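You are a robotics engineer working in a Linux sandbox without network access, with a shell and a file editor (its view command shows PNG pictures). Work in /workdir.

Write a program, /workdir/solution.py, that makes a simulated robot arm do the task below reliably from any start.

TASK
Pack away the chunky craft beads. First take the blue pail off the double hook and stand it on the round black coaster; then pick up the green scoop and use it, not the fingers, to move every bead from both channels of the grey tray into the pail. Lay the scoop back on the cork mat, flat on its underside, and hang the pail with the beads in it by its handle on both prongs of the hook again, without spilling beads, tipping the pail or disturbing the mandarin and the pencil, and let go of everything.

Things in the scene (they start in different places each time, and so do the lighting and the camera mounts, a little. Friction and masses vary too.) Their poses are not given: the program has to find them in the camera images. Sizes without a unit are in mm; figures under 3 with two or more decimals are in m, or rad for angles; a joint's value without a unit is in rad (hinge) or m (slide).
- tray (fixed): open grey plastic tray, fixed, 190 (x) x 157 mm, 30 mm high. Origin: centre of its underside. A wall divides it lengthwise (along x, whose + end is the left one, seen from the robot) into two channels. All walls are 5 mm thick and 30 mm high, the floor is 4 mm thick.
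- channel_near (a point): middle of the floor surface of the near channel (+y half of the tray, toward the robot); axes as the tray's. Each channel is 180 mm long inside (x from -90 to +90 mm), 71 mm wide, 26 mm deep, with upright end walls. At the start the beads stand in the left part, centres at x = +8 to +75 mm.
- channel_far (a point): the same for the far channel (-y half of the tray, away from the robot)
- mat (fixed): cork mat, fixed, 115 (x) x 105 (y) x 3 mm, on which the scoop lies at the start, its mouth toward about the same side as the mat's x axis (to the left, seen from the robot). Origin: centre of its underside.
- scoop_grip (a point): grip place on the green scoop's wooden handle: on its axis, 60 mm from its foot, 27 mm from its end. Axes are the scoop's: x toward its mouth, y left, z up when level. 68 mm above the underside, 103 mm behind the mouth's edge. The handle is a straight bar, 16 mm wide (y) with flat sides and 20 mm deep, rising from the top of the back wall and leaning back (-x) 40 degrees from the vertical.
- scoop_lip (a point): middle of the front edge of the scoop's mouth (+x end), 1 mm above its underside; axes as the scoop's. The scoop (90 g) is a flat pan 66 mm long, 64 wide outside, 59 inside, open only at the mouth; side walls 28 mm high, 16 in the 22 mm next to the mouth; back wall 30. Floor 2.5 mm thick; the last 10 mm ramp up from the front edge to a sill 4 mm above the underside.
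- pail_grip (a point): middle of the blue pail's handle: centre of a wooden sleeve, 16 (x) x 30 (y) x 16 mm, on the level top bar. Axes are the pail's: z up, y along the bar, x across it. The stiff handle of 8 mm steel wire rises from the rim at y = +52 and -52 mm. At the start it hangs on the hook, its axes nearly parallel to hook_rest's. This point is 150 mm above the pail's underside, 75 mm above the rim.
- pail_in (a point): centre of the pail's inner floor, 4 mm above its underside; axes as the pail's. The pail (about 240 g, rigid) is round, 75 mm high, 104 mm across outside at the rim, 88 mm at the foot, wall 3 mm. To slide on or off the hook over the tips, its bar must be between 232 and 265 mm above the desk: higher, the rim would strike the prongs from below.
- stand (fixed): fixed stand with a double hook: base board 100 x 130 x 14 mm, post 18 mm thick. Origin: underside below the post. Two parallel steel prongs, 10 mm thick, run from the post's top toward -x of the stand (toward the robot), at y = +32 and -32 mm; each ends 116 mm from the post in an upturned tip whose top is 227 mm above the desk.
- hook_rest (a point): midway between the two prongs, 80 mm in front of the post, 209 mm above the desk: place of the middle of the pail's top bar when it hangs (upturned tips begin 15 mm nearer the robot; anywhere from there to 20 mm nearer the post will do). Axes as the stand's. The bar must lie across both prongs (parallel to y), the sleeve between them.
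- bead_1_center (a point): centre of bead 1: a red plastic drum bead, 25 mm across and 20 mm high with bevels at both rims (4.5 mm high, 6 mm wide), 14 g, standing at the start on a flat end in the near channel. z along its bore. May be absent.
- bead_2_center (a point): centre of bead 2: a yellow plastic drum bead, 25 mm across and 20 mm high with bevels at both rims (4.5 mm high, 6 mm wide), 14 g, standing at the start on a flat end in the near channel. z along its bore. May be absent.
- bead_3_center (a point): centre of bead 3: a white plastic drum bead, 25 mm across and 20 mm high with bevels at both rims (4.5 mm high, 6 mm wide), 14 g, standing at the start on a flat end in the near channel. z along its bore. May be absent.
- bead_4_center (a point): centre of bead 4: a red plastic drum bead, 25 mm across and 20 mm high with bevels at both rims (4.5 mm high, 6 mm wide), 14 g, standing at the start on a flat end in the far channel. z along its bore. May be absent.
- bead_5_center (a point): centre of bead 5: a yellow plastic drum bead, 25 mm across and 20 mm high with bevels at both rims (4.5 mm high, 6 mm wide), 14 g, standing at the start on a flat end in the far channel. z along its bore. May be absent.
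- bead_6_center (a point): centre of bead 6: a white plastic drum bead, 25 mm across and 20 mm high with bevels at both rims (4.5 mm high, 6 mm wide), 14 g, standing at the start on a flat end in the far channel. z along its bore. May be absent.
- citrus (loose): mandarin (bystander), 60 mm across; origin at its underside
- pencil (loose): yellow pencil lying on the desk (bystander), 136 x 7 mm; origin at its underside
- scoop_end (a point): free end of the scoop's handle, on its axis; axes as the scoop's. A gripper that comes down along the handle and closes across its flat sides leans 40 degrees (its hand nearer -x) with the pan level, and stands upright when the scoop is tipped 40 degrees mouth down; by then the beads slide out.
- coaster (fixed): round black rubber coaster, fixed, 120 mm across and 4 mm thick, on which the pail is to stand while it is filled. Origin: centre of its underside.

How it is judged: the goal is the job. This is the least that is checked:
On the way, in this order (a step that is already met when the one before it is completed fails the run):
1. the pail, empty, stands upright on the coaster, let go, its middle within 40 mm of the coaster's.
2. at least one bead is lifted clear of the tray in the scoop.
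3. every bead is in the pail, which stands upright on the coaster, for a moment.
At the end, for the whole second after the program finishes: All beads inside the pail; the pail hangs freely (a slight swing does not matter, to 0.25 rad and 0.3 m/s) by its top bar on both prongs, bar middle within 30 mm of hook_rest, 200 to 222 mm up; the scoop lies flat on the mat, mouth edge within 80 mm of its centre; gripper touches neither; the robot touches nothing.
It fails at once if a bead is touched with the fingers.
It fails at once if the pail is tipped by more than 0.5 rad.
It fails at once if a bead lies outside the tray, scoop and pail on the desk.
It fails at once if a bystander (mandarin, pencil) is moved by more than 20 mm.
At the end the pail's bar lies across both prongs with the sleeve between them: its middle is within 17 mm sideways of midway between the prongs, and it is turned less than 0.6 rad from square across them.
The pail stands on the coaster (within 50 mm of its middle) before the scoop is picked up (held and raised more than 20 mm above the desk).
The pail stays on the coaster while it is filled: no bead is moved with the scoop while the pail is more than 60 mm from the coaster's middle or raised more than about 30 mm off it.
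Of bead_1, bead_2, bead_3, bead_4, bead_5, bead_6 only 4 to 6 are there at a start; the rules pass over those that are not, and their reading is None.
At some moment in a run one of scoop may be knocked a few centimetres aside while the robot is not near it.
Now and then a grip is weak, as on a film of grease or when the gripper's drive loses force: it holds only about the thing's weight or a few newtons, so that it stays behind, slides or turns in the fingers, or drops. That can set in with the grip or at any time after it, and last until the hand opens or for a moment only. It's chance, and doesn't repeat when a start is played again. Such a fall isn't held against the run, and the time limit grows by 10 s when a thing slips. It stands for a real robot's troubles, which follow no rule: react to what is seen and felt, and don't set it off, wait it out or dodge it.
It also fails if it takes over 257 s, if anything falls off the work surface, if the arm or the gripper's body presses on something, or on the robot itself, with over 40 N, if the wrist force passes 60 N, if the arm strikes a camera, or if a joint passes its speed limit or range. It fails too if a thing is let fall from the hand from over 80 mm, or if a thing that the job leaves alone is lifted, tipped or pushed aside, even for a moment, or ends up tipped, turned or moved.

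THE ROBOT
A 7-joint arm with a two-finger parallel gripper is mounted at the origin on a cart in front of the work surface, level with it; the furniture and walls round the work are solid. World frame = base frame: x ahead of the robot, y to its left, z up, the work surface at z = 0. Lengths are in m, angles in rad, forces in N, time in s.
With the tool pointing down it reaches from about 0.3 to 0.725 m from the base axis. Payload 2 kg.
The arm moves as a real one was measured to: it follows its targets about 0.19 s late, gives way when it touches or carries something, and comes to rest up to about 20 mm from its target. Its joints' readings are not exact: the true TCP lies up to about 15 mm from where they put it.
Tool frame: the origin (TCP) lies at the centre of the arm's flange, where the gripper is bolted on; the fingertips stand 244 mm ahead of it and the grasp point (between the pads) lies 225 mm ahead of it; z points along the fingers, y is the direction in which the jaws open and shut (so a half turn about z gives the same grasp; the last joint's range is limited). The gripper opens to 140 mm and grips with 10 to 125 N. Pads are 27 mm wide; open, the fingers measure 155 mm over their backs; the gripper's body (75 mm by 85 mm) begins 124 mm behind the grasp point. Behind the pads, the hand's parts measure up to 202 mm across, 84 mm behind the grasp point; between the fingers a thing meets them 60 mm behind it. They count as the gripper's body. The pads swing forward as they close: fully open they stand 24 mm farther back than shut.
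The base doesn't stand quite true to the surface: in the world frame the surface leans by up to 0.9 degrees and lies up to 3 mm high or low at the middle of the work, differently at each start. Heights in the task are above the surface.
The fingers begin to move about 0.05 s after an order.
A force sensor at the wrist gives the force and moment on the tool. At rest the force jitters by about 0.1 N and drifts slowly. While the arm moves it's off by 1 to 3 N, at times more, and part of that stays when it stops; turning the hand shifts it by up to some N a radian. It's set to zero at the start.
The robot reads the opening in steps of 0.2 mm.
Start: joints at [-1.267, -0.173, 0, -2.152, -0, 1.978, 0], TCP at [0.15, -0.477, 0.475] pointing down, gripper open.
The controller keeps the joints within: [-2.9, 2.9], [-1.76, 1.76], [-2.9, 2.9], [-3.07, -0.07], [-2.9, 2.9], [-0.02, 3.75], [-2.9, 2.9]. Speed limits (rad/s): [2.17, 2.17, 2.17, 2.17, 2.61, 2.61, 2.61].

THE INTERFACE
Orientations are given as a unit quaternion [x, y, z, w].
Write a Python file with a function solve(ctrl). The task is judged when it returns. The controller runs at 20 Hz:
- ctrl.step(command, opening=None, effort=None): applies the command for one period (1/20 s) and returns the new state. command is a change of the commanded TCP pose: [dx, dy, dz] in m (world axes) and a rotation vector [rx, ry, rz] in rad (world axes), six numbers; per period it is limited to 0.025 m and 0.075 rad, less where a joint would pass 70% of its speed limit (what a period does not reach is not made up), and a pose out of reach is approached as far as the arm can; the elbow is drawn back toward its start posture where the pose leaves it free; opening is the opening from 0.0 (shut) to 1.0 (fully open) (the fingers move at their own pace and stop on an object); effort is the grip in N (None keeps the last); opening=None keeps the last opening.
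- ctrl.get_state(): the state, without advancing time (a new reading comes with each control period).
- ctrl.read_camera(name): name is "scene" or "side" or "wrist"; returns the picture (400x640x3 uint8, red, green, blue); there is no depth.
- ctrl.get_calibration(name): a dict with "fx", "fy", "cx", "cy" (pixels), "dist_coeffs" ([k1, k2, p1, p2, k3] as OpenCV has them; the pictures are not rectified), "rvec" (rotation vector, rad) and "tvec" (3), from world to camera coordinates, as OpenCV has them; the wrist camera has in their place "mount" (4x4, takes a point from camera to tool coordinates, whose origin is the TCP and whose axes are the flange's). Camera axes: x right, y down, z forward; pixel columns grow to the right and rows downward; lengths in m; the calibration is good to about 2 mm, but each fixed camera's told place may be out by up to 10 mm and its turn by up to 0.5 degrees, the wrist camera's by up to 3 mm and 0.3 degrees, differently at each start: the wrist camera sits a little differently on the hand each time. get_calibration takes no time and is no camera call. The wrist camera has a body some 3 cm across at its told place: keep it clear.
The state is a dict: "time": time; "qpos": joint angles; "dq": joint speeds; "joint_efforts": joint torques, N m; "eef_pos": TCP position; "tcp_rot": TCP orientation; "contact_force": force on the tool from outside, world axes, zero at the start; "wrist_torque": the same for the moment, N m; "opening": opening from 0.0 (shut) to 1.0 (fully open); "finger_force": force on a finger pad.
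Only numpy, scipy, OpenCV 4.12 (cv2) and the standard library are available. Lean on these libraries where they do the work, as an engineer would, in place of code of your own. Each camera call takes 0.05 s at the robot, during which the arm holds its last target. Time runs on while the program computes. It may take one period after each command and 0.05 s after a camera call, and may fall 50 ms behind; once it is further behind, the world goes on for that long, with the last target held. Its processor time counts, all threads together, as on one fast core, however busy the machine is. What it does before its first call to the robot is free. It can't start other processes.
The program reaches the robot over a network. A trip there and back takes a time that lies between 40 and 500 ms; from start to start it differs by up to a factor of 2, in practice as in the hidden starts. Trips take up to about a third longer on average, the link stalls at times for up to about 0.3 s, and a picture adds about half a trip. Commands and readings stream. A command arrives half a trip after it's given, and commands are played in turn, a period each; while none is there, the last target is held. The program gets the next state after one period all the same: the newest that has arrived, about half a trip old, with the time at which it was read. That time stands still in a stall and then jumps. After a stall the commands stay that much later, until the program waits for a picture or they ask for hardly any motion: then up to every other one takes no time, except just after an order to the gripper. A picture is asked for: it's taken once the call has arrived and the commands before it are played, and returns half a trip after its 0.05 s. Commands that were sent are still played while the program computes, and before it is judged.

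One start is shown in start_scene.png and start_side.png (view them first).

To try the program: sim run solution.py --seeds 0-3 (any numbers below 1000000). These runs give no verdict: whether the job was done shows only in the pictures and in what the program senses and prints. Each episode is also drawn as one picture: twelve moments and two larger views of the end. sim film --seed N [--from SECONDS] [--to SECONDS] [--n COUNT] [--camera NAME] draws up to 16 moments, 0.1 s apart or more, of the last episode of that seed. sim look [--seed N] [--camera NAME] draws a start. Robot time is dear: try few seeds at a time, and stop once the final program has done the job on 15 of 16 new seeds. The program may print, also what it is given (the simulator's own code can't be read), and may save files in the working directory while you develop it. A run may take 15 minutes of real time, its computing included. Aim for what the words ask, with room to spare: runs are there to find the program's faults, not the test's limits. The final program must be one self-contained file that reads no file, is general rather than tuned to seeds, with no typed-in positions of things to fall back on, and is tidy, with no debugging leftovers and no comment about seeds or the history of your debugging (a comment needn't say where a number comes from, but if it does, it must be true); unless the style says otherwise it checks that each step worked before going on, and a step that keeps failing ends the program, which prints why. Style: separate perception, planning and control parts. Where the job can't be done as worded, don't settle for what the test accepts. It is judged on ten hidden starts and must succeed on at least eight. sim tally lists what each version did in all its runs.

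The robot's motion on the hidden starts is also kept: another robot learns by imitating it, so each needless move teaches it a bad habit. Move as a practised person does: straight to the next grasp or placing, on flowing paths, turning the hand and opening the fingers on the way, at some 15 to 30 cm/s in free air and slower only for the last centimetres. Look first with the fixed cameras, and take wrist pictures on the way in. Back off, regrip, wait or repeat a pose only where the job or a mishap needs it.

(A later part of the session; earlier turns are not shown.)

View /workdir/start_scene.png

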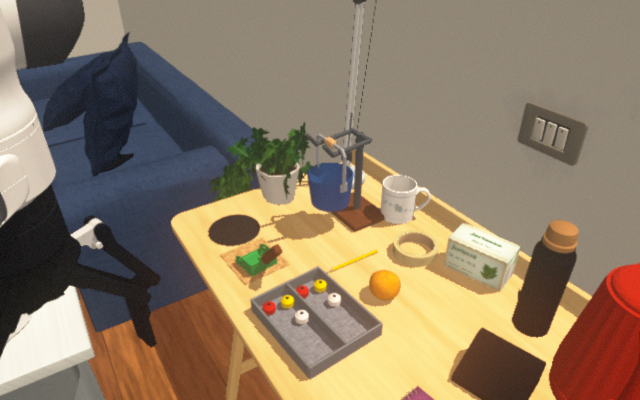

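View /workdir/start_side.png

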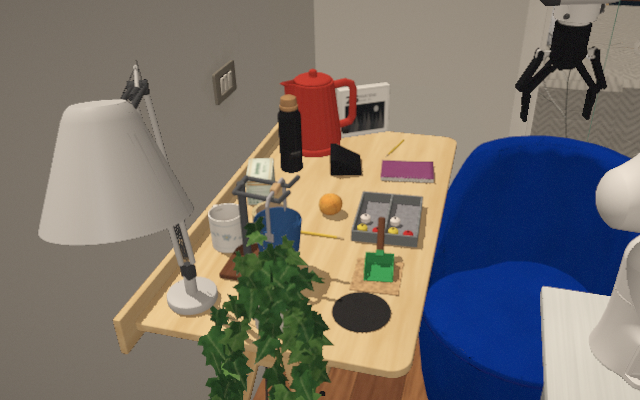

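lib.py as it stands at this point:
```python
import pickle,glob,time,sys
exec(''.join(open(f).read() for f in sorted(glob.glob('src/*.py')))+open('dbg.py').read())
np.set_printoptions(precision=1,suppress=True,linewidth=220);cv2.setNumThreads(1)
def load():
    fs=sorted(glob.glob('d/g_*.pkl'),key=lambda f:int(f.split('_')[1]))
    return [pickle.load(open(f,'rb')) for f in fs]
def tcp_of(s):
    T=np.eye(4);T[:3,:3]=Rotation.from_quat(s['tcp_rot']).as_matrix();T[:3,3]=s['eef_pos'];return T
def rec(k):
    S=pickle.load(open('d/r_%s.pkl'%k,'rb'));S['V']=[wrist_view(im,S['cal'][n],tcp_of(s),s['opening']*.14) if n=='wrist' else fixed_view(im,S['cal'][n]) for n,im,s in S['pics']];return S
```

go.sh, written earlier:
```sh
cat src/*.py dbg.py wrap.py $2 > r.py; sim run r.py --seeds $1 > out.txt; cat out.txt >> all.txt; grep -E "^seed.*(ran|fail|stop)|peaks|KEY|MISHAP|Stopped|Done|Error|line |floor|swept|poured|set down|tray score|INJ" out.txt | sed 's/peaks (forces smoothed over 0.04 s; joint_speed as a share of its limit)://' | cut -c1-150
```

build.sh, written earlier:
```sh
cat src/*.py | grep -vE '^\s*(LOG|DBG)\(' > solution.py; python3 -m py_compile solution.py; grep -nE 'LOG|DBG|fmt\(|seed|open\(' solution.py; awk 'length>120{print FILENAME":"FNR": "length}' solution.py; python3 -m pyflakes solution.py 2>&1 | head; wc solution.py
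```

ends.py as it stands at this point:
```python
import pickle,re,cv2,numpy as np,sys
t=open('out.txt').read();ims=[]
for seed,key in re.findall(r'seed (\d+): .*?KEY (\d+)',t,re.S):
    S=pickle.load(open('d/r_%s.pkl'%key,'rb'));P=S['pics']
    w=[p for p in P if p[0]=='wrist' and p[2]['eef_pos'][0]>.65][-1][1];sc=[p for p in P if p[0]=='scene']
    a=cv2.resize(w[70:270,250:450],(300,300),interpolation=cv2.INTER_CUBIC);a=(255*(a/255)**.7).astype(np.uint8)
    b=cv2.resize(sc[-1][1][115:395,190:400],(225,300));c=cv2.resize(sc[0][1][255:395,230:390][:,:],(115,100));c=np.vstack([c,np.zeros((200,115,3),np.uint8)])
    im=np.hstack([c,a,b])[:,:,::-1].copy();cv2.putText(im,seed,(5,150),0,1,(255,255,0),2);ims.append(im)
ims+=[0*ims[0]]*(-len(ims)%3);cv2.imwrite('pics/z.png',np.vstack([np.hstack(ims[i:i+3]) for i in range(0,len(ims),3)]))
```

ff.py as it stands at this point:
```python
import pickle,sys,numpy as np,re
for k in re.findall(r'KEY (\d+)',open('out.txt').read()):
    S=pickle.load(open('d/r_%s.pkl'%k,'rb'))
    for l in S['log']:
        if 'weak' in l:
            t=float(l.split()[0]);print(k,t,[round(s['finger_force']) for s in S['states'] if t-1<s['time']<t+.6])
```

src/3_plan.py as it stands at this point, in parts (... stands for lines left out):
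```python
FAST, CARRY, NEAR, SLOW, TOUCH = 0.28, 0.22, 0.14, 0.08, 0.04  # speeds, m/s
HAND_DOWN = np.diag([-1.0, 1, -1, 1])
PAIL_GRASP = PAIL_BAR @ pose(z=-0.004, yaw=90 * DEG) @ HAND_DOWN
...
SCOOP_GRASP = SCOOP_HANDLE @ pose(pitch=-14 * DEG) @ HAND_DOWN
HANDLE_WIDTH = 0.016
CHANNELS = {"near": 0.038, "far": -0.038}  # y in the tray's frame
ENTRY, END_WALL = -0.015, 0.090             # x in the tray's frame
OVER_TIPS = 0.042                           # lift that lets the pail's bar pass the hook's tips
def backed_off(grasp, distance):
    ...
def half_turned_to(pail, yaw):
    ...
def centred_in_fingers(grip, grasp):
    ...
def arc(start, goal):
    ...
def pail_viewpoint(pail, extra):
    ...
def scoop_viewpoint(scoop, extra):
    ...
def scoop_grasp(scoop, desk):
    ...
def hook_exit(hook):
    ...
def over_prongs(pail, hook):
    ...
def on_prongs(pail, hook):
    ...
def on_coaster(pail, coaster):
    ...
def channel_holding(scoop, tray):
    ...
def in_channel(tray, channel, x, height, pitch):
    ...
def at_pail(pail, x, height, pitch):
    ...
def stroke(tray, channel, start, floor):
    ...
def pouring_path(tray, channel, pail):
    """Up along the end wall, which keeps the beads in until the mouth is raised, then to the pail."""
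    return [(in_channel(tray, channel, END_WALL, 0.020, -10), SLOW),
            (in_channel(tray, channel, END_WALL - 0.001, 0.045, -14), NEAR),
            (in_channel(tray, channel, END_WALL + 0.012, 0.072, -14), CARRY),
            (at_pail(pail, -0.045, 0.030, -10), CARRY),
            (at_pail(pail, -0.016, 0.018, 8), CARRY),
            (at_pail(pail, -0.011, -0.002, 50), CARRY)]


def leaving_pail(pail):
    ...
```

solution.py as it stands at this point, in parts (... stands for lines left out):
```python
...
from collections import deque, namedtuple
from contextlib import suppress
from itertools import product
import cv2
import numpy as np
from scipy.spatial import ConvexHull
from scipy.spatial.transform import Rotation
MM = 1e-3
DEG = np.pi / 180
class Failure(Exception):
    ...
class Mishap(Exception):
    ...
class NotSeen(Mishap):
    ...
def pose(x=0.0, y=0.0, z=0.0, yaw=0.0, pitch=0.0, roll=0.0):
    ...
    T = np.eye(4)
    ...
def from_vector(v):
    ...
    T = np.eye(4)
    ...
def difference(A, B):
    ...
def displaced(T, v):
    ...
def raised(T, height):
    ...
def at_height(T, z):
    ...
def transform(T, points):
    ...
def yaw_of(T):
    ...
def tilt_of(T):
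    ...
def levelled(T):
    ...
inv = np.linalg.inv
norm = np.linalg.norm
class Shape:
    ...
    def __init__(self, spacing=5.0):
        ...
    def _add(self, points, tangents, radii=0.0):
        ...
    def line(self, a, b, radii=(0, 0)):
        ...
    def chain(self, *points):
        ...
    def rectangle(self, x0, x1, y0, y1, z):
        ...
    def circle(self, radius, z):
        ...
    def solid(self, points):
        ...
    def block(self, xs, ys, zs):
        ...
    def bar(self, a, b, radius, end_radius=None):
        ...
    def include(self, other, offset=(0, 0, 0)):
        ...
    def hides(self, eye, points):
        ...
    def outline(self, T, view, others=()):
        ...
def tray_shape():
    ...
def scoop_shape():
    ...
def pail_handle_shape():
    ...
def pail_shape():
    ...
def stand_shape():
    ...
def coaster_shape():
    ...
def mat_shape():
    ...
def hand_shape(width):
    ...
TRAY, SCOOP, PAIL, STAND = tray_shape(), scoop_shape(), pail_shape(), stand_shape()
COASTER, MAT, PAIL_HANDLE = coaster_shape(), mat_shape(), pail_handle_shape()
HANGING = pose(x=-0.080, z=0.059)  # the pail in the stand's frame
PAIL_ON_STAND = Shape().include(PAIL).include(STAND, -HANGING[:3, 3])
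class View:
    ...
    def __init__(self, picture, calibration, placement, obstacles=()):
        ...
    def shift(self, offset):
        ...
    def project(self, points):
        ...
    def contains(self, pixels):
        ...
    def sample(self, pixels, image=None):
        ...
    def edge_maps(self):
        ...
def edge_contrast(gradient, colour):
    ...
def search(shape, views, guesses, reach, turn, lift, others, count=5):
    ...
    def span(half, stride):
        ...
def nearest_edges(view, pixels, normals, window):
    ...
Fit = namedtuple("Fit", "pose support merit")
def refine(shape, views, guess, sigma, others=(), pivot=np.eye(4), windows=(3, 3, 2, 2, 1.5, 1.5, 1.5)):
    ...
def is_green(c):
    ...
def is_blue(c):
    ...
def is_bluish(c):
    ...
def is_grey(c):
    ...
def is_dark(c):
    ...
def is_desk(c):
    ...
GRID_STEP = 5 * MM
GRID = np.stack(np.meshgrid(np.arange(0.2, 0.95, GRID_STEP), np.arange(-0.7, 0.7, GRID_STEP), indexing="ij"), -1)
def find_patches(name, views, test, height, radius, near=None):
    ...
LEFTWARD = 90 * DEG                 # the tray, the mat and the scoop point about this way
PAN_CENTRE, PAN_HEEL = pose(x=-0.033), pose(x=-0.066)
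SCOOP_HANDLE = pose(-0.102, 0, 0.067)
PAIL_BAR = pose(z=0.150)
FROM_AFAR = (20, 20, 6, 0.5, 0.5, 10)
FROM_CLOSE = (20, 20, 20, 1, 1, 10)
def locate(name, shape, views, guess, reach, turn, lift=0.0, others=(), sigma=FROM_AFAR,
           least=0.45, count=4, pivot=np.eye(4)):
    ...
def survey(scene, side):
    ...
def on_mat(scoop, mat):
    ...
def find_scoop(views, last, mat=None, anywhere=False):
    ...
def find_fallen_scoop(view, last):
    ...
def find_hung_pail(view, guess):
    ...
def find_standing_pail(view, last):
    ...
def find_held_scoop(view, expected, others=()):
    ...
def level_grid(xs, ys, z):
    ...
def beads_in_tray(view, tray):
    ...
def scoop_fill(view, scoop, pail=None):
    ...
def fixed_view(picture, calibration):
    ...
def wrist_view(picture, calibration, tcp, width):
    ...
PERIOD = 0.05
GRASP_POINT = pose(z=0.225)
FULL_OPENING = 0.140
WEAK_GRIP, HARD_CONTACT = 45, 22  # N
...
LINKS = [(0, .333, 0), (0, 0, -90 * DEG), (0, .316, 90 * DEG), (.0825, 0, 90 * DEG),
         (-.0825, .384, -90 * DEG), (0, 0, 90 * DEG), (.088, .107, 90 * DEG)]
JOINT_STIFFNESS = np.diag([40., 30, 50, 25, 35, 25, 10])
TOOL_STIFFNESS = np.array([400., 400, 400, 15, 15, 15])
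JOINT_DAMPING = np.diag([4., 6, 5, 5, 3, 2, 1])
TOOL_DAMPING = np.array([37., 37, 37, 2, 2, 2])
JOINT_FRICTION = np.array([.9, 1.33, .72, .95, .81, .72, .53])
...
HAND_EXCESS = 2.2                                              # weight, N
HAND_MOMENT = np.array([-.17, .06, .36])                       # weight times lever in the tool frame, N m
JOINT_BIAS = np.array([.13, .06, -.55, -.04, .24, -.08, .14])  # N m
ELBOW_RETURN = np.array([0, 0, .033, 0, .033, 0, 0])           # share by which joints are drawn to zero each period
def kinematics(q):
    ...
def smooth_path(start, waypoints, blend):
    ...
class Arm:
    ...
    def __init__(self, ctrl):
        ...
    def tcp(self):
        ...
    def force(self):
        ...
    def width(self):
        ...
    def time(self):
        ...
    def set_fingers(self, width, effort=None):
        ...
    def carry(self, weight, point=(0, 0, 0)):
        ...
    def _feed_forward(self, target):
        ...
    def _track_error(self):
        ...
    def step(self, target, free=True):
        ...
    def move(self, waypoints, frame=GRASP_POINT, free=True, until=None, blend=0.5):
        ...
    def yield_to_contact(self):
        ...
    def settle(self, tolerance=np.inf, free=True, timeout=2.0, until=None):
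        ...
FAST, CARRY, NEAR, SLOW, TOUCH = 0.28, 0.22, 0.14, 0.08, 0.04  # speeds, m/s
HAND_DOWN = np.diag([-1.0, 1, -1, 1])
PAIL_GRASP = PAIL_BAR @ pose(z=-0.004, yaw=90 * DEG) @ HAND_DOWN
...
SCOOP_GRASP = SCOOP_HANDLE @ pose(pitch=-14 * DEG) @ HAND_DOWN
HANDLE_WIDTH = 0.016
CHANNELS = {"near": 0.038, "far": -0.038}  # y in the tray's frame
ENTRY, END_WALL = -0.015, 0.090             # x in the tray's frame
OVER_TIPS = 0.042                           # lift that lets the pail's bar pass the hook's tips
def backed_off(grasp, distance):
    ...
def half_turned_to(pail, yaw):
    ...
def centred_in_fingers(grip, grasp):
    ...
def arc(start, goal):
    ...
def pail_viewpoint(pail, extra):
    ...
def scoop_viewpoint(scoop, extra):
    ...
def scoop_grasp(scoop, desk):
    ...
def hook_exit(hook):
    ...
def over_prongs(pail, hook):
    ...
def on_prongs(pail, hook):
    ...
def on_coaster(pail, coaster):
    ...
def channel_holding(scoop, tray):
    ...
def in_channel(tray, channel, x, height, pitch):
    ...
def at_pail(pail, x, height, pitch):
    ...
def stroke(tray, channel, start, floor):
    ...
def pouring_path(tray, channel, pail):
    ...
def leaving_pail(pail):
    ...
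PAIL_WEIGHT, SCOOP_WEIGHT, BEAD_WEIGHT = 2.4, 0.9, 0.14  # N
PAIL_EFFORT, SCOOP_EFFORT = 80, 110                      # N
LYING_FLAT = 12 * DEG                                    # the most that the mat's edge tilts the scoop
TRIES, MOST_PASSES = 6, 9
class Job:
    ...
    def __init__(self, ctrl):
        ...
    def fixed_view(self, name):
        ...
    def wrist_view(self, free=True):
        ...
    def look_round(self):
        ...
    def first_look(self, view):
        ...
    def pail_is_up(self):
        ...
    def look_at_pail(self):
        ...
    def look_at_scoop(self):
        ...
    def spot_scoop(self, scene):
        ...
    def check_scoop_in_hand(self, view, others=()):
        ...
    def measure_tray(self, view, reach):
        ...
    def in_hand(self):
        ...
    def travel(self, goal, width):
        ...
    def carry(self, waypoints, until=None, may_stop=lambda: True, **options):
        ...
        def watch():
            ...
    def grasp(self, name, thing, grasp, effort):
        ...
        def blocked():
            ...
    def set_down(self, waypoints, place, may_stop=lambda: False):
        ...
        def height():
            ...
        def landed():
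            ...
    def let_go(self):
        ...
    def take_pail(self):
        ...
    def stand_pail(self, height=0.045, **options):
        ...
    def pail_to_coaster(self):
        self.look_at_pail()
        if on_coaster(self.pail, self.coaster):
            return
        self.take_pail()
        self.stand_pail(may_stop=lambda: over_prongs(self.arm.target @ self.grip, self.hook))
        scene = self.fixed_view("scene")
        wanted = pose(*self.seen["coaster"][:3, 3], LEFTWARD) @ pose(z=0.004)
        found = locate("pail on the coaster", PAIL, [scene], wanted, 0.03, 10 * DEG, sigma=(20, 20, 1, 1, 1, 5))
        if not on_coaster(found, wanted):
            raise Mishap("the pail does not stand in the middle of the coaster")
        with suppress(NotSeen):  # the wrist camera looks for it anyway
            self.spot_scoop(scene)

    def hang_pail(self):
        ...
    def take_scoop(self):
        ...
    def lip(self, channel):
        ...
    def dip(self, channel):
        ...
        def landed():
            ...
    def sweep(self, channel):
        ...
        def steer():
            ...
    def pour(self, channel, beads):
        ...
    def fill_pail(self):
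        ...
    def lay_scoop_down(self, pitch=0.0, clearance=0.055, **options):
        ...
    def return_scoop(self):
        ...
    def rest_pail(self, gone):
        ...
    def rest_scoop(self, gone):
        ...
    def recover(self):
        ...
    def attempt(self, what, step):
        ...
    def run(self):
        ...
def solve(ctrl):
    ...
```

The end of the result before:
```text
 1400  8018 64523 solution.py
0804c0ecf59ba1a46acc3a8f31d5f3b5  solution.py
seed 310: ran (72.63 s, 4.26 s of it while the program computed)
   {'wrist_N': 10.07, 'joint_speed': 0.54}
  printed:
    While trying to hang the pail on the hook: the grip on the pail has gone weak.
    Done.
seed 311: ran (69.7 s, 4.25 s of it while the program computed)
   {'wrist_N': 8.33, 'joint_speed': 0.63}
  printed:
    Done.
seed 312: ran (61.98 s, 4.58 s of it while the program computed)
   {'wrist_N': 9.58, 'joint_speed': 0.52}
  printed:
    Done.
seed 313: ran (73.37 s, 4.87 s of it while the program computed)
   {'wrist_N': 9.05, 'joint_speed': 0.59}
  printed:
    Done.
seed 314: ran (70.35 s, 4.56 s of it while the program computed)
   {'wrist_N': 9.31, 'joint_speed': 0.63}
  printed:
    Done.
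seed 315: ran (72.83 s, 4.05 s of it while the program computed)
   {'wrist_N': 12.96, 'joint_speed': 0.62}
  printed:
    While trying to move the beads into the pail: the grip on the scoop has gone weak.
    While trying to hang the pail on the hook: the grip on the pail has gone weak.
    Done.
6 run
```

```bash
cd /workdir && cat > fin.py <<'E'
import cv2,glob,sys,numpy as np,os
rows=[]
for s in range(int(sys.argv[1]),int(sys.argv[2])+1):
    f=max(glob.glob('pics/film_*_%d.png'%s),key=os.path.getmtime);im=cv2.imread(f)
    a=cv2.resize(im[60:225,60:240],(327,300),interpolation=cv2.INTER_CUBIC);b=cv2.resize(im[510:675,960:1140],(327,300),interpolation=cv2.INTER_CUBIC);w=cv2.resize(im[675:,:600],(400,300))
    r=np.hstack([a[:,:290],b[:,:290],w]);cv2.putText(r,str(s),(5,30),0,1,(255,255,0),2);rows.append(r)
rows+=[0*rows[0]]*(len(rows)%2);cv2.imwrite('pics/z.png',np.vstack([np.hstack(rows[i:i+2]) for i in range(0,len(rows),2)]))
E
python3 fin.py 310 315; sim tally | tail -8
```

View /workdir/pics/z.png

```text
version 10, r.py: 6 runs, on seeds 4-9; peak wrist force 12 N, highest fall 70 mm, largest shift of a thing to be left alone 0 mm
version 11, r.py: 6 runs, on seeds 4-9; peak wrist force 11 N, highest fall 74 mm, largest shift of a thing to be left alone 0 mm
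version 12, r.py: 6 runs, on seeds 4-9; peak wrist force 29 N, highest fall 71 mm, largest shift of a thing to be left alone 0 mm
version 13, r.py: 4 runs, on seeds 10-13; peak wrist force 12 N, highest fall 61 mm, largest shift of a thing to be left alone 0 mm
version 14, solution.py: 4 runs, on seeds 300-303; peak wrist force 10 N, highest fall 64 mm, largest shift of a thing to be left alone 0 mm
version 15, r.py: 1 runs, on seeds 301; peak wrist force 10 N, highest fall 54 mm, largest shift of a thing to be left alone 0 mm
version 16, r.py: 1 runs, on seeds 303; peak wrist force 9 N, highest fall 48 mm, largest shift of a thing to be left alone 0 mm
version 17, solution.py as it stands: 6 runs, on seeds 310-315; peak wrist force 13 N, highest fall 69 mm, largest shift of a thing to be left alone 0 mm
```

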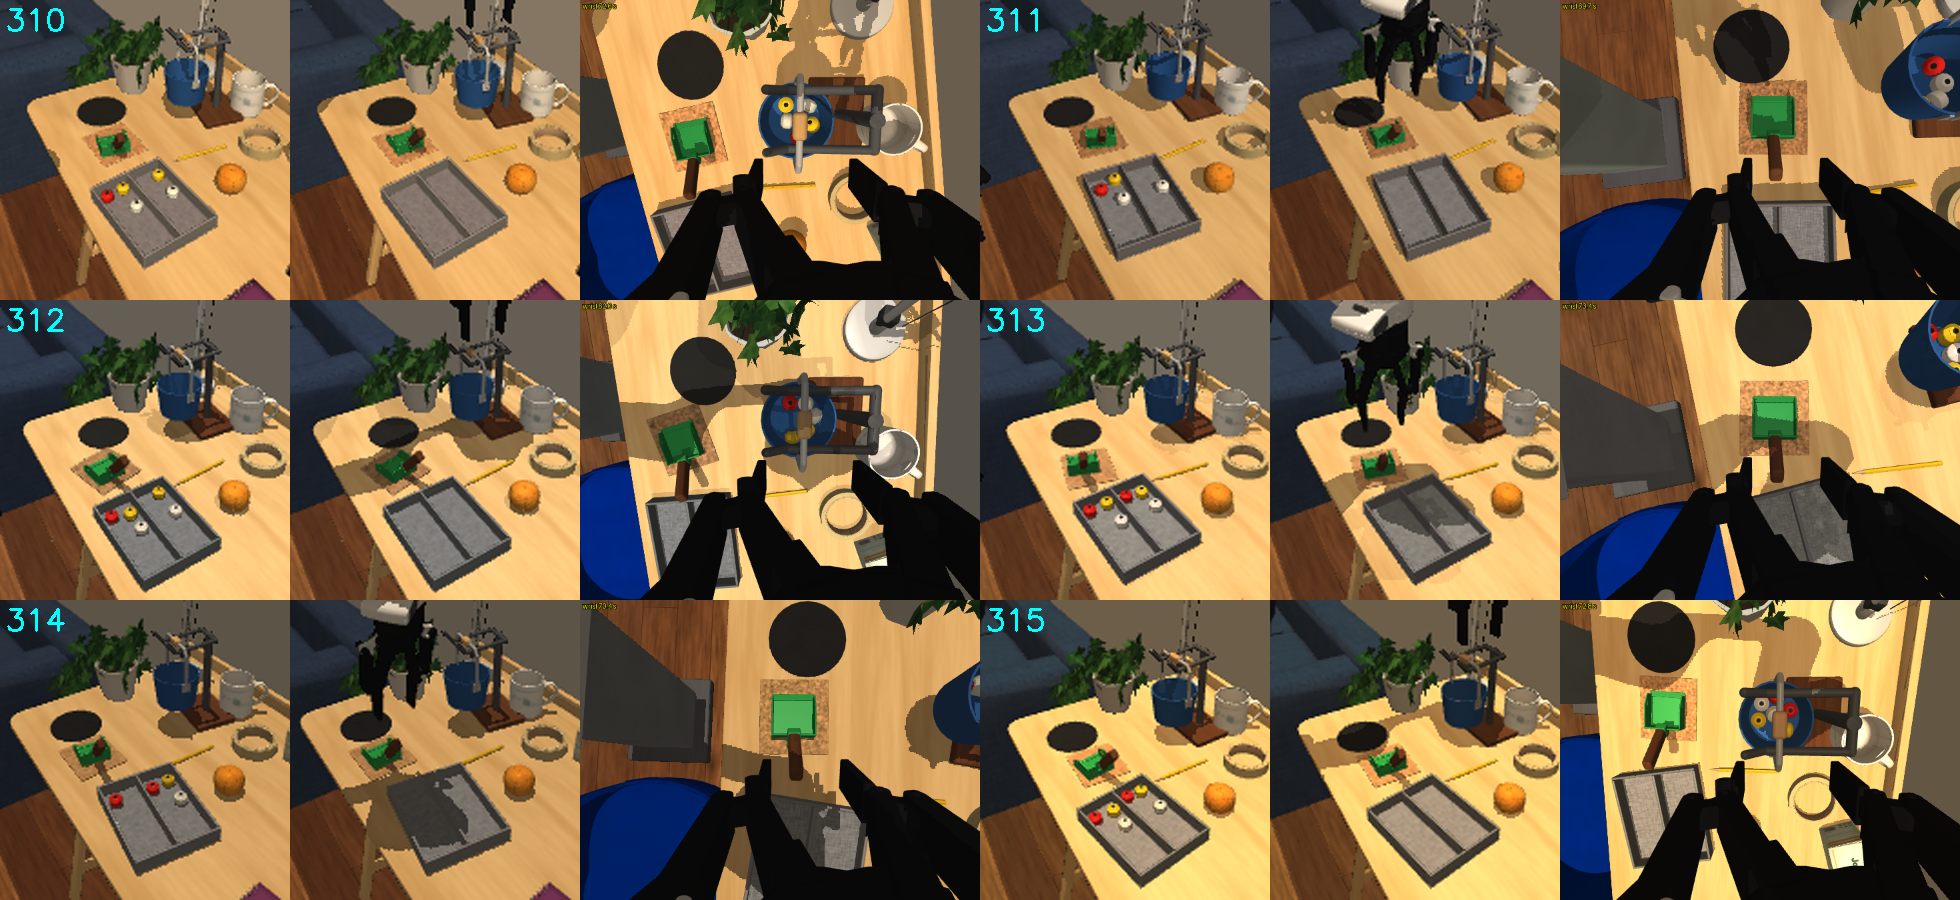

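```bash
cd /workdir && sim tally; sim --help 2>&1 | head -30; sim film --seed 312 --from 27 --to 30.5 --n 16 --camera scene
```

```text
versions 1-5: 139 runs
version 6, r.py: 2 runs, on seeds 8-9; peak wrist force 2 N, highest fall 0 mm, largest shift of a thing to be left alone 0 mm
version 7, r.py: 2 runs, on seeds 0-1; peak wrist force 10 N, highest fall 46 mm, largest shift of a thing to be left alone 0 mm
version 8, r.py: 1 runs, on seeds 3; peak wrist force 9 N, highest fall 0 mm, largest shift of a thing to be left alone 0 mm
version 9, r.py: 4 runs, on seeds 0-3; peak wrist force 17 N, highest fall 61 mm, largest shift of a thing to be left alone 0 mm
version 10, r.py: 6 runs, on seeds 4-9; peak wrist force 12 N, highest fall 70 mm, largest shift of a thing to be left alone 0 mm
version 11, r.py: 6 runs, on seeds 4-9; peak wrist force 11 N, highest fall 74 mm, largest shift of a thing to be left alone 0 mm
version 12, r.py: 6 runs, on seeds 4-9; peak wrist force 29 N, highest fall 71 mm, largest shift of a thing to be left alone 0 mm
version 13, r.py: 4 runs, on seeds 10-13; peak wrist force 12 N, highest fall 61 mm, largest shift of a thing to be left alone 0 mm
version 14, solution.py: 4 runs, on seeds 300-303; peak wrist force 10 N, highest fall 64 mm, largest shift of a thing to be left alone 0 mm
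version 15, r.py: 1 runs, on seeds 301; peak wrist force 10 N, highest fall 54 mm, largest shift of a thing to be left alone 0 mm
version 16, r.py: 1 runs, on seeds 303; peak wrist force 9 N, highest fall 48 mm, largest shift of a thing to be left alone 0 mm
version 17, solution.py as it stands: 6 runs, on seeds 310-315; peak wrist force 13 N, highest fall 69 mm, largest shift of a thing to be left alone 0 mm
usage: sim [-h] {run,look,film,tally} ...

positional arguments:
  {run,look,film,tally}

options:
  -h, --help            show this help message and exit
picture: /workdir/pics/part_2_312.png
```

```bash
cd /workdir && grep poured all.txt | tail -40 | cut -c1-100
```

View /workdir/pics/part_2_312.png

```text
     29.76 poured 0.0 [-16.5  -0.7  72.9   2.5  50.3   2.4]
     41.99 poured 0.0 [-9.7 -0.9 72.8  1.6 50.4  3.5]
     31.01 poured 0.0 [-15.4  -0.5  72.3   1.9  49.6   1.7]
     43.65 poured 0.0 [-10.9  -2.1  73.7   1.2  49.5   2.1]
     29.42 poured 0.0 [-15.6   4.4  75.6   1.4  49.5   1.3]
     42.02 poured 0.0 [-10.7  -0.5  72.8   0.8  49.5   1.9]
     37.27 poured 0.0 [-15.9   1.3  74.9   1.1  49.7   1.8]
     50.50 poured 0.0 [-12.5  -2.8  73.6   1.1  49.7   1.5]
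     36.18 poured 0.0 [-16.6   3.9  74.    2.2  50.5   2.1]
     48.66 poured 0.0 [-11.   -1.7  73.9   1.8  50.7   2.7]
     40.75 poured 0.0 [-16.9   2.   74.9   1.1  49.9   1.6]
     54.46 poured 0.0 [-11.4  -1.3  72.9   1.2  49.8   1.6]
     29.71 poured 0.0 [-14.7  -1.3  73.3   2.3  50.    2.3]
     42.29 poured 0.1361 [-8.7 -1.1 72.7  1.9 50.   3.1]
     31.13 poured 0.0 [-16.   -1.7  73.3   1.7  49.6   1.7]
     44.00 poured 0.0 [-11.4  -1.6  73.3   1.3  49.5   2.1]
     29.41 poured 0.0 [-16.6   4.1  75.    1.4  49.4   1.2]
     48.02 poured 0.0 [-16.2  -1.2  72.    1.2  49.6   1.3]
     61.52 poured 0.0 [-12.1  -2.6  74.3   0.7  49.6   1.5]
     31.47 poured 0.0 [-15.8   1.6  74.8   1.2  49.9   1.5]
     38.41 poured 0.3907 [-14.2  -0.9  72.3   2.6  49.8   2.5]
     40.19 poured 0.5505 [-18.9  -2.8  77.5   3.7  60.7   4.6]
     60.98 poured 0.1184 [-7.1 -4.6 72.2  2.1 50.2  3.2]
     73.41 poured 0.1006 [-8.4 -2.6 72.7  2.4 50.1  3.3]
     31.87 poured 0.0 [-14.6  -0.3  72.2   1.8  49.5   1.8]
     44.90 poured 0.0 [-10.9  -2.2  73.5   1.1  49.4   2.1]
     29.43 poured 0.0 [-17.    4.4  75.    1.9  49.4   1.1]
     55.42 poured 0.0 [-10.5  -0.7  72.6   0.7  49.5   1.6]
     38.43 poured 0.0178 [-14.6  -1.4  71.7   0.8  50.2   1.2]
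     52.10 poured 0.0059 [-12.5  -2.4  74.7   1.   50.3   1.3]
     31.88 poured 0.0 [-12.1  -1.   72.3   2.1  49.8   1.5]
     44.29 poured 0.0 [-10.7  -1.2  72.9   1.6  49.4   2.5]
     37.39 poured 0.0 [-20.2  -1.   74.7   2.5  49.8   2.1]
     51.35 poured 0.0 [-13.7  -2.4  74.4   1.8  49.8   3.1]
     31.29 poured 0.0 [-16.3   5.4  74.4   1.9  50.    1.9]
     44.33 poured 0.0 [-10.1  -1.5  72.9   1.4  50.    2. ]
     29.98 poured 0.0 [-17.9  -1.1  74.3   1.4  49.6   0.8]
     42.48 poured 0.0 [-11.   -0.3  73.2   0.4  49.5   1.2]
     35.40 poured 0.0 [-17.5   5.5  74.8   2.   49.5   1.9]
     47.70 poured 0.0 [-10.   -1.1  73.4   1.5  49.6   2.4]
```

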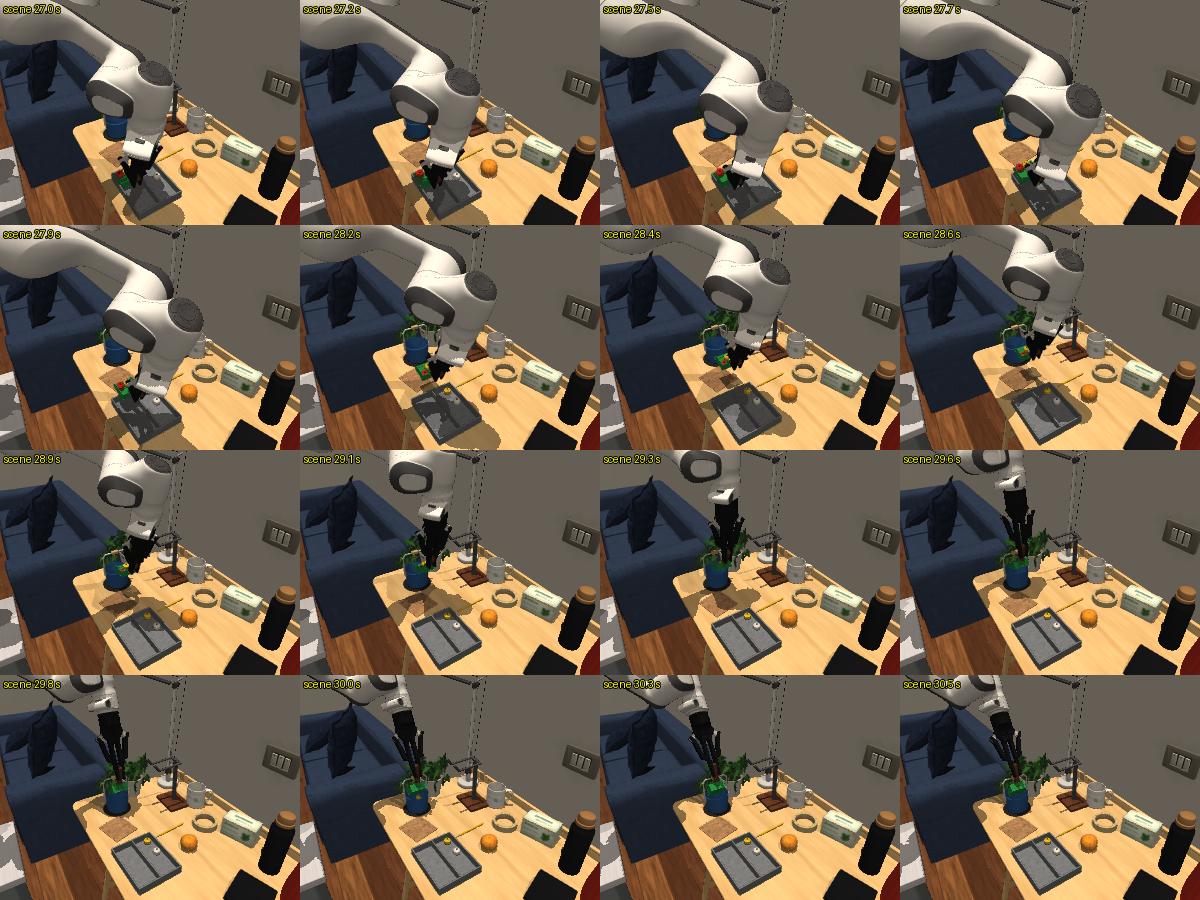

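```bash
cd /workdir && cat > p12.py <<'E'
from lib import *
import re
keys=re.findall(r'KEY (\d+)',open('out.txt').read()) if len(sys.argv)<2 else sys.argv[1:]
for k in keys:
  S=pickle.load(open('d/r_%s.pkl'%k,'rb'))
  for l in S['log']:
    if 'poured' in l:
        t=float(l.split()[0]);v=np.array(l[l.index('[')+1:-1].split(),float);rel=pose(*v[:3]*MM,*v[3:]*DEG)
        st=[s for s in S['states'] if t-3.2<s['time']<=t];G=GRASP_POINT@inv(SCOOP_GRASP)
        P=tcp_of(st[-1])@G@inv(rel);rows=[]
        a=np.linspace(0,2*np.pi,360);rim=np.vstack([np.c_[r*np.cos(a),r*np.sin(a),0*a+.075] for r in(.049,.052)])
        cl=[]
        for s in st:
            T=inv(P)@tcp_of(s)@G;p=transform(inv(T),rim);d=np.maximum(np.maximum([-.066,-.032,0]-p,p-[0,.032,.028]),0);cl.append(norm(d,axis=1).min()*1e3);rows.append(fmt(T))
        rows=np.array(rows);i=np.argmin(rows[:,4]);r=rows[i:]
        print(k,'rim clearance %.1f at pitch %.0f'%(min(cl),rows[np.argmin(cl),4]),' lip x,z at 0,10,20,30,40,48:',[(round(np.interp(q,np.maximum.accumulate(r[:,4]),r[:,0])),round(np.interp(q,np.maximum.accumulate(r[:,4]),r[:,2]))) for q in(0,10,20,30,40,48)])
E
python3 p12.py 159283 171092 168350 152417 142080 145677
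```

```text
159283 rim clearance 6.2 at pitch 48  lip x,z at 0,10,20,30,40,48: [(-35, 96), (-21, 93), (-18, 90), (-18, 85), (-18, 81), (-14, 77)]
159283 rim clearance 12.9 at pitch 50  lip x,z at 0,10,20,30,40,48: [(-27, 96), (-13, 93), (-10, 89), (-10, 83), (-10, 80), (-6, 76)]
171092 rim clearance 10.1 at pitch 50  lip x,z at 0,10,20,30,40,48: [(-37, 97), (-22, 95), (-19, 91), (-19, 86), (-18, 81), (-14, 76)]
171092 rim clearance 12.0 at pitch 44  lip x,z at 0,10,20,30,40,48: [(-29, 97), (-15, 94), (-12, 90), (-12, 85), (-11, 79), (-6, 75)]
168350 rim clearance 10.2 at pitch 50  lip x,z at 0,10,20,30,40,48: [(-32, 92), (-18, 90), (-14, 87), (-14, 83), (-14, 78), (-10, 74)]
168350 rim clearance 11.5 at pitch 50  lip x,z at 0,10,20,30,40,48: [(-29, 95), (-14, 92), (-11, 89), (-11, 84), (-11, 79), (-6, 75)]
152417 rim clearance 12.0 at pitch 50  lip x,z at 0,10,20,30,40,48: [(-30, 96), (-15, 93), (-12, 90), (-12, 85), (-12, 80), (-7, 75)]
152417 rim clearance 12.3 at pitch 49  lip x,z at 0,10,20,30,40,48: [(-28, 98), (-14, 94), (-11, 90), (-11, 85), (-11, 80), (-5, 75)]
142080 rim clearance 9.0 at pitch 45  lip x,z at 0,10,20,30,40,48: [(-38, 94), (-24, 92), (-20, 89), (-20, 85), (-20, 80), (-14, 75)]
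142080 rim clearance 10.5 at pitch 50  lip x,z at 0,10,20,30,40,48: [(-29, 95), (-15, 92), (-12, 88), (-12, 83), (-11, 79), (-6, 74)]
145677 rim clearance 5.1 at pitch 47  lip x,z at 0,10,20,30,40,48: [(-35, 99), (-20, 95), (-17, 91), (-17, 86), (-17, 81), (-14, 77)]
145677 rim clearance 12.0 at pitch 45  lip x,z at 0,10,20,30,40,48: [(-29, 98), (-14, 94), (-11, 90), (-11, 85), (-11, 79), (-7, 75)]
```

```bash
cd /workdir && python3 - <<'E'
p='src/3_plan.py';s=open(p).read()
s=s.replace('''    """Up along the end wall, which keeps the beads in until the mouth is raised, then to the pail."""
''','''    """Up along the end wall, which keeps the beads in until the mouth is raised, then to the pail.

    The lip is down at the rim by the time the beads begin to slide, so that they fall little.
    """
''')
s=s.replace('''            (at_pail(pail, -0.016, 0.018, 8), CARRY),
            (at_pail(pail, -0.011, -0.002, 50), CARRY)]''','''            (at_pail(pail, -0.014, 0.015, 6), CARRY),
            (at_pail(pail, -0.009, -0.002, 25), NEAR),
            (at_pail(pail, -0.011, -0.005, 50), CARRY)]''')
open(p,'w').write(s)
E
sh go.sh 312-315 "" "|poured"; python3 p12.py; sim tally | tail -1
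```

```text
seed 312: ran (62.25 s, 4.23 s of it while the program computed)
   {'wrist_N': 10.68, 'joint_speed': 0.52}
    KEY 206011
     31.42 poured 0.0 [-19.9   5.1  72.5   1.5  49.8   1.6]
     44.19 poured 0.0 [-11.7  -1.   70.8   1.   49.4   2. ]
    Done.
seed 313: ran (87.13 s, 7.89 s of it while the program computed)
   {'wrist_N': 11.68, 'joint_speed': 0.57}
    KEY 177921
      8.93 MISHAP the grip on the pail has gone weak
     28.93 MISHAP the grip on the scoop has gone weak
     54.84 poured 0.0 [-21.3  -0.3  70.9   2.7  49.8   2.2]
     68.17 poured 0.0 [-11.1  -1.7  69.9   1.8  49.6   3.1]
    Done.
seed 314: ran (71.11 s, 5.13 s of it while the program computed)
   {'wrist_N': 7.63, 'joint_speed': 0.64}
    KEY 185763
     30.79 poured 0.0 [-19.1  -1.9  72.1   2.8  49.8   2.2]
     44.02 poured 0.2604 [-10.1  -1.8  70.5   1.7  49.7   3. ]
    Done.
seed 315: ran (63.89 s, 5.52 s of it while the program computed)
   {'wrist_N': 10.05, 'joint_speed': 0.61}
    KEY 186593
     32.13 poured 0.0 [-15.2   2.5  69.7   2.   49.8   2. ]
     45.47 poured 0.1243 [-9.6 -1.7 71.   1.3 50.   2.2]
    Done.
206011 rim clearance 3.2 at pitch 41  lip x,z at 0,10,20,30,40,48: [(-30, 93), (-13, 89), (-16, 79), (-16, 74), (-16, 74), (-12, 73)]
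206011 rim clearance 9.6 at pitch 25  lip x,z at 0,10,20,30,40,48: [(-23, 95), (-6, 89), (-9, 79), (-10, 74), (-9, 74), (-5, 72)]
177921 rim clearance 4.8 at pitch 27  lip x,z at 0,10,20,30,40,48: [(-36, 91), (-18, 87), (-21, 78), (-21, 73), (-20, 73), (-16, 73)]
177921 rim clearance 7.2 at pitch 24  lip x,z at 0,10,20,30,40,48: [(-25, 92), (-8, 87), (-10, 77), (-11, 72), (-10, 72), (-6, 72)]
185763 rim clearance 7.8 at pitch 29  lip x,z at 0,10,20,30,40,48: [(-34, 99), (-21, 88), (-18, 82), (-19, 76), (-19, 75), (-16, 74)]
185763 rim clearance 9.5 at pitch 27  lip x,z at 0,10,20,30,40,48: [(-24, 96), (-7, 90), (-10, 80), (-10, 74), (-10, 74), (-6, 73)]
186593 rim clearance 6.0 at pitch 40  lip x,z at 0,10,20,30,40,48: [(-29, 96), (-11, 89), (-14, 79), (-14, 73), (-14, 72), (-11, 71)]
186593 rim clearance 10.9 at pitch 28  lip x,z at 0,10,20,30,40,48: [(-24, 98), (-5, 91), (-8, 81), (-7, 74), (-14, 75), (-6, 73)]
version 18, r.py: 4 runs, on seeds 312-315; peak wrist force 12 N, highest fall 57 mm, largest shift of a thing to be left alone 0 mm
```

```bash
cd /workdir && cat > p13.py <<'E'
from lib import *
import os
for f in sorted(glob.glob('d/r_*.pkl'),key=os.path.getmtime)[-17:]:
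    S=pickle.load(open(f,'rb'))
    if 'fits' not in S: continue
    F=S['fits'];N=[x[0] for x in F]
    try:
        a=max(i for i,n in enumerate(N) if n=='pail on the coaster');h=N.index('held');p=N.index('pail',h)
    except ValueError: continue
    m=[i for i in range(a,h) if N[i]=='mat'][-1];sc=[i for i in range(a,h) if N[i]=='scoop'];t=N.index('tray',h)
    L=[l for l in S['log'] if 'poured' in l][0];v=np.array(L[L.index('[')+1:-1].split(),float)
    P=F[p][3][:3,3];sp=F[a][3][:3,3];pos=lambda i:F[i][3][:3,3]
    print(f,'now',v[:3]-[-11,0,73],'| via mat',(P-(sp+pos(m)-pos(N.index('mat'))))*1e3,'via scoop',(P-(sp+pos(sc[-1])-pos(sc[0])))*1e3,'via tray',(P-(sp+pos(t)-pos(2)))*1e3)
E
python3 p13.py
```

```text
d/r_206646.pkl now [-4.8  1.6  1.8] | via mat [9.8 2.  2.8] via scoop [9.5 6.7 3.2] via tray [15.5  2.6  2. ]
d/r_166576.pkl now [-5.2 -1.2 -1. ] | via mat [9.6 1.5 2.9] via scoop [10.3  2.8  3.1] via tray [14.8  0.8  2.5]
d/r_195528.pkl now [-3.2 -0.9 -0.7] | via mat [8.4 3.4 1.1] via scoop [8.5 7.8 1.5] via tray [13.5  4.7  4.3]
d/r_179901.pkl now [-3.6 -0.3 -0.8] | via mat [9.6 4.1 5.5] via scoop [9.6 5.9 5.9] via tray [13.7  6.3  8.4]
d/r_183832.pkl now [-6.   4.4  2. ] | via mat [7.  0.4 1.2] via scoop [7.2 4.  1.7] via tray [14.1  4.  -1.2]
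d/r_142080.pkl now [-9.2 -1.   1.7] | via mat [9.  8.3 3.7] via scoop [12.  12.4  4. ] via tray [13.7  9.3  5.8]
d/r_152417.pkl now [-1.1 -1.  -0.7] | via mat [8.  5.5 6.6] via scoop [9.2 6.6 6.9] via tray [15.4  9.9  7.8]
d/r_168350.pkl now [-3.6 -1.4 -1.3] | via mat [10.2  2.8  6.2] via scoop [12.3  2.7  6.7] via tray [13.3  1.2  2.9]
d/r_145677.pkl now [-5.3  5.4  1.4] | via mat [7.5 3.4 1.4] via scoop [8.6 7.5 1.6] via tray [13.5  6.   4.4]
d/r_171092.pkl now [-6.9 -1.1  1.3] | via mat [ 9.7 11.5  3.4] via scoop [8.3 4.8 3.7] via tray [11.2  5.5  7.8]
d/r_159283.pkl now [-6.5  5.5  1.8] | via mat [11.8  6.8  3.3] via scoop [10.7  8.9  3.6] via tray [9.  7.2 5.1]
d/r_185763.pkl now [-8.1 -1.9 -0.9] | via mat [7.5 3.6 0.2] via scoop [9.1 7.4 0.8] via tray [13.7  4.1  1.6]
d/r_206011.pkl now [-8.9  5.1 -0.5] | via mat [7.9 4.  3.9] via scoop [8.1 5.9 6.3] via tray [12.4  4.6  5.9]
d/r_186593.pkl now [-4.2  2.5 -3.3] | via mat [8.3 3.7 4.2] via scoop [12.1  6.5  5.9] via tray [10.7  7.7  6.8]
d/r_177921.pkl now [-10.3  -0.3  -2.1] | via mat [8.1 6.5 0.2] via scoop [8.9 8.7 0.8] via tray [12.5  9.3  4. ]
```

```bash
cd /workdir && sed -i "s/    print(f,'now'.*/    print(f,'now',v[:3]-[-11,0,73],[l[7:] for l in S['log'] if 'on coaster' in l][-1],[l[7:] for l in S['log'] if 'set down' in l][0])/" p13.py && python3 p13.py
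```

```text
d/r_206646.pkl now [-4.8  1.6  1.8] on coaster [ 1.8  4.2  0.3 -2.   0.1  0.3] set down True [ -0.    3.    1.9   5.3   0.5 -11.1]
d/r_166576.pkl now [-5.2 -1.2 -1. ] on coaster [ 5.6  4.2  0.3 -1.3  0.1  0.3] set down True [-0.2  3.5  0.3  8.1 -0.8 -7.9]
d/r_195528.pkl now [-3.2 -0.9 -0.7] on coaster [ 3.8  5.8  0.1  0.  -0.2 -0.1] set down True [ -0.    2.7  -0.3   5.4   0.2 -12.8]
d/r_179901.pkl now [-3.6 -0.3 -0.8] on coaster [ 3.1  4.3  0.   0.4  0.  -0. ] set down True [  0.2   2.6   0.2   5.6  -0.7 -11.9]
d/r_183832.pkl now [-6.   4.4  2. ] on coaster [ 5.9 -0.3  0.3 -1.8  0.1  0.1] set down True [ -0.6   2.3   2.1   5.5   3.2 -13.4]
d/r_142080.pkl now [-9.2 -1.   1.7] on coaster [ 4.5  4.7 -0.1 -0.1  0.4 -0.3] set down True [ -0.1   2.5  -2.8   4.8   0.2 -11.8]
d/r_152417.pkl now [-1.1 -1.  -0.7] on coaster [-1.4  2.9 -0.1  3.1  0.1 -0.2] set down True [  0.1   2.3  -1.8   5.   -0.1 -11.1]
d/r_168350.pkl now [-3.6 -1.4 -1.3] on coaster [ 4.1  5.7  0.2 -0.9  0.2  0.3] set down True [  0.9   3.1   2.    5.1  -1.9 -13.2]
d/r_145677.pkl now [-5.3  5.4  1.4] on coaster [ 4.9  0.8  0.2 -0.7  0.2  0.2] set down True [ -0.6   2.7   2.3   6.    2.8 -13.7]
d/r_171092.pkl now [-6.9 -1.1  1.3] on coaster [ 6.6  7.   0.2 -0.5 -0.1  0.3] set down True [ -0.6   2.3   2.9   5.7   1.2 -12.9]
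d/r_159283.pkl now [-6.5  5.5  1.8] on coaster [7.  0.9 0.2 1.6 0.1 0.2] set down True [  0.7   2.5   0.1   5.2   0.9 -13.4]
d/r_185763.pkl now [-8.1 -1.9 -0.9] on coaster [ 7.8  5.9  0.2 -1.6 -0.3 -0.3] set down True [ -1.2   2.5  -1.    5.6   2.5 -13.6]
d/r_206011.pkl now [-8.9  5.1 -0.5] on coaster [ 2.1 -0.8  0.3  1.5  0.6  0.5] set down True [  1.3   2.5   0.1   4.   -0.7 -12.2]
d/r_186593.pkl now [-4.2  2.5 -3.3] on coaster [ 5.7  3.8 -0.   0.3  0.1  0.3] set down True [ -0.9   2.6   0.6   6.6   1.9 -13.2]
d/r_177921.pkl now [-10.3  -0.3  -2.1] on coaster [ 6.9  4.5  0.  -0.7  0.3 -0.3] set down True [-0.9  3.  -4.   6.9 -0.3 -9. ]
```

```bash
cd /workdir && python3 - <<'E'
p='src/4_job.py';s=open(p).read()
s=s.replace('''            raise Mishap("the pail does not stand in the middle of the coaster")
''','''            raise Mishap("the pail does not stand in the middle of the coaster")
        self.pail = self.pail @ pose(x=(inv(wanted) @ found)[0, 3])  # how far the scoop has to reach
''')
open(p,'w').write(s)
E
sh build.sh; md5sum solution.py; sim run solution.py --seeds 320-325 | tee final.txt | grep -v drawn | sed 's/peaks (forces.*limit)://'; python3 fin.py 320 325; sim tally | tail -1
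```

View /workdir/pics/z.png

```text
 1405  8060 64781 solution.py
b3fb6673fe4ba6f4f7dde2d3f284281f  solution.py
seed 320: ran (69.9 s, 4.54 s of it while the program computed)
   {'wrist_N': 10.31, 'joint_speed': 0.53}
  printed:
    Done.
seed 321: ran (71.26 s, 4.74 s of it while the program computed)
   {'wrist_N': 10.34, 'joint_speed': 0.69}
  printed:
    Done.
seed 322: ran (72.57 s, 5.75 s of it while the program computed)
   {'wrist_N': 7.83, 'joint_speed': 0.54}
  printed:
    While trying to stand the pail on the coaster: the grip on the pail has gone weak.
    While trying to move the beads into the pail: the grip on the scoop has gone weak.
    Done.
seed 323: ran (70.81 s, 3.97 s of it while the program computed)
   {'wrist_N': 11.21, 'joint_speed': 0.57}
  printed:
    Done.
seed 324: ran (52.31 s, 6.07 s of it while the program computed)
   {'wrist_N': 16.44, 'joint_speed': 0.52}
  printed:
    While trying to move the beads into the pail: the grip on the scoop has gone weak.
    While trying to move the beads into the pail: the fingers did not shut on the scoop's handle.
    While trying to move the beads into the pail: the grip on the scoop has gone weak.
    While trying to move the beads into the pail: the fingers did not shut on the scoop's handle.
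    While trying to move the beads into the pail: the fingers did not shut on the scoop's handle.
    While trying to move the beads into the pail: something is in the way of the scoop's handle.
    Stopped: could not move the beads into the pail: something is in the way of the scoop's handle.
seed 325: ran (73.23 s, 3.62 s of it while the program computed)
   {'wrist_N': 9.73, 'joint_speed': 0.64}
  printed:
    While trying to hang the pail on the hook: the grip on the pail has gone weak.
    Done.
6 run
version 19, solution.py as it stands: 6 runs, on seeds 320-325; peak wrist force 16 N, highest fall 52 mm, largest shift of a thing to be left alone 0 mm
```

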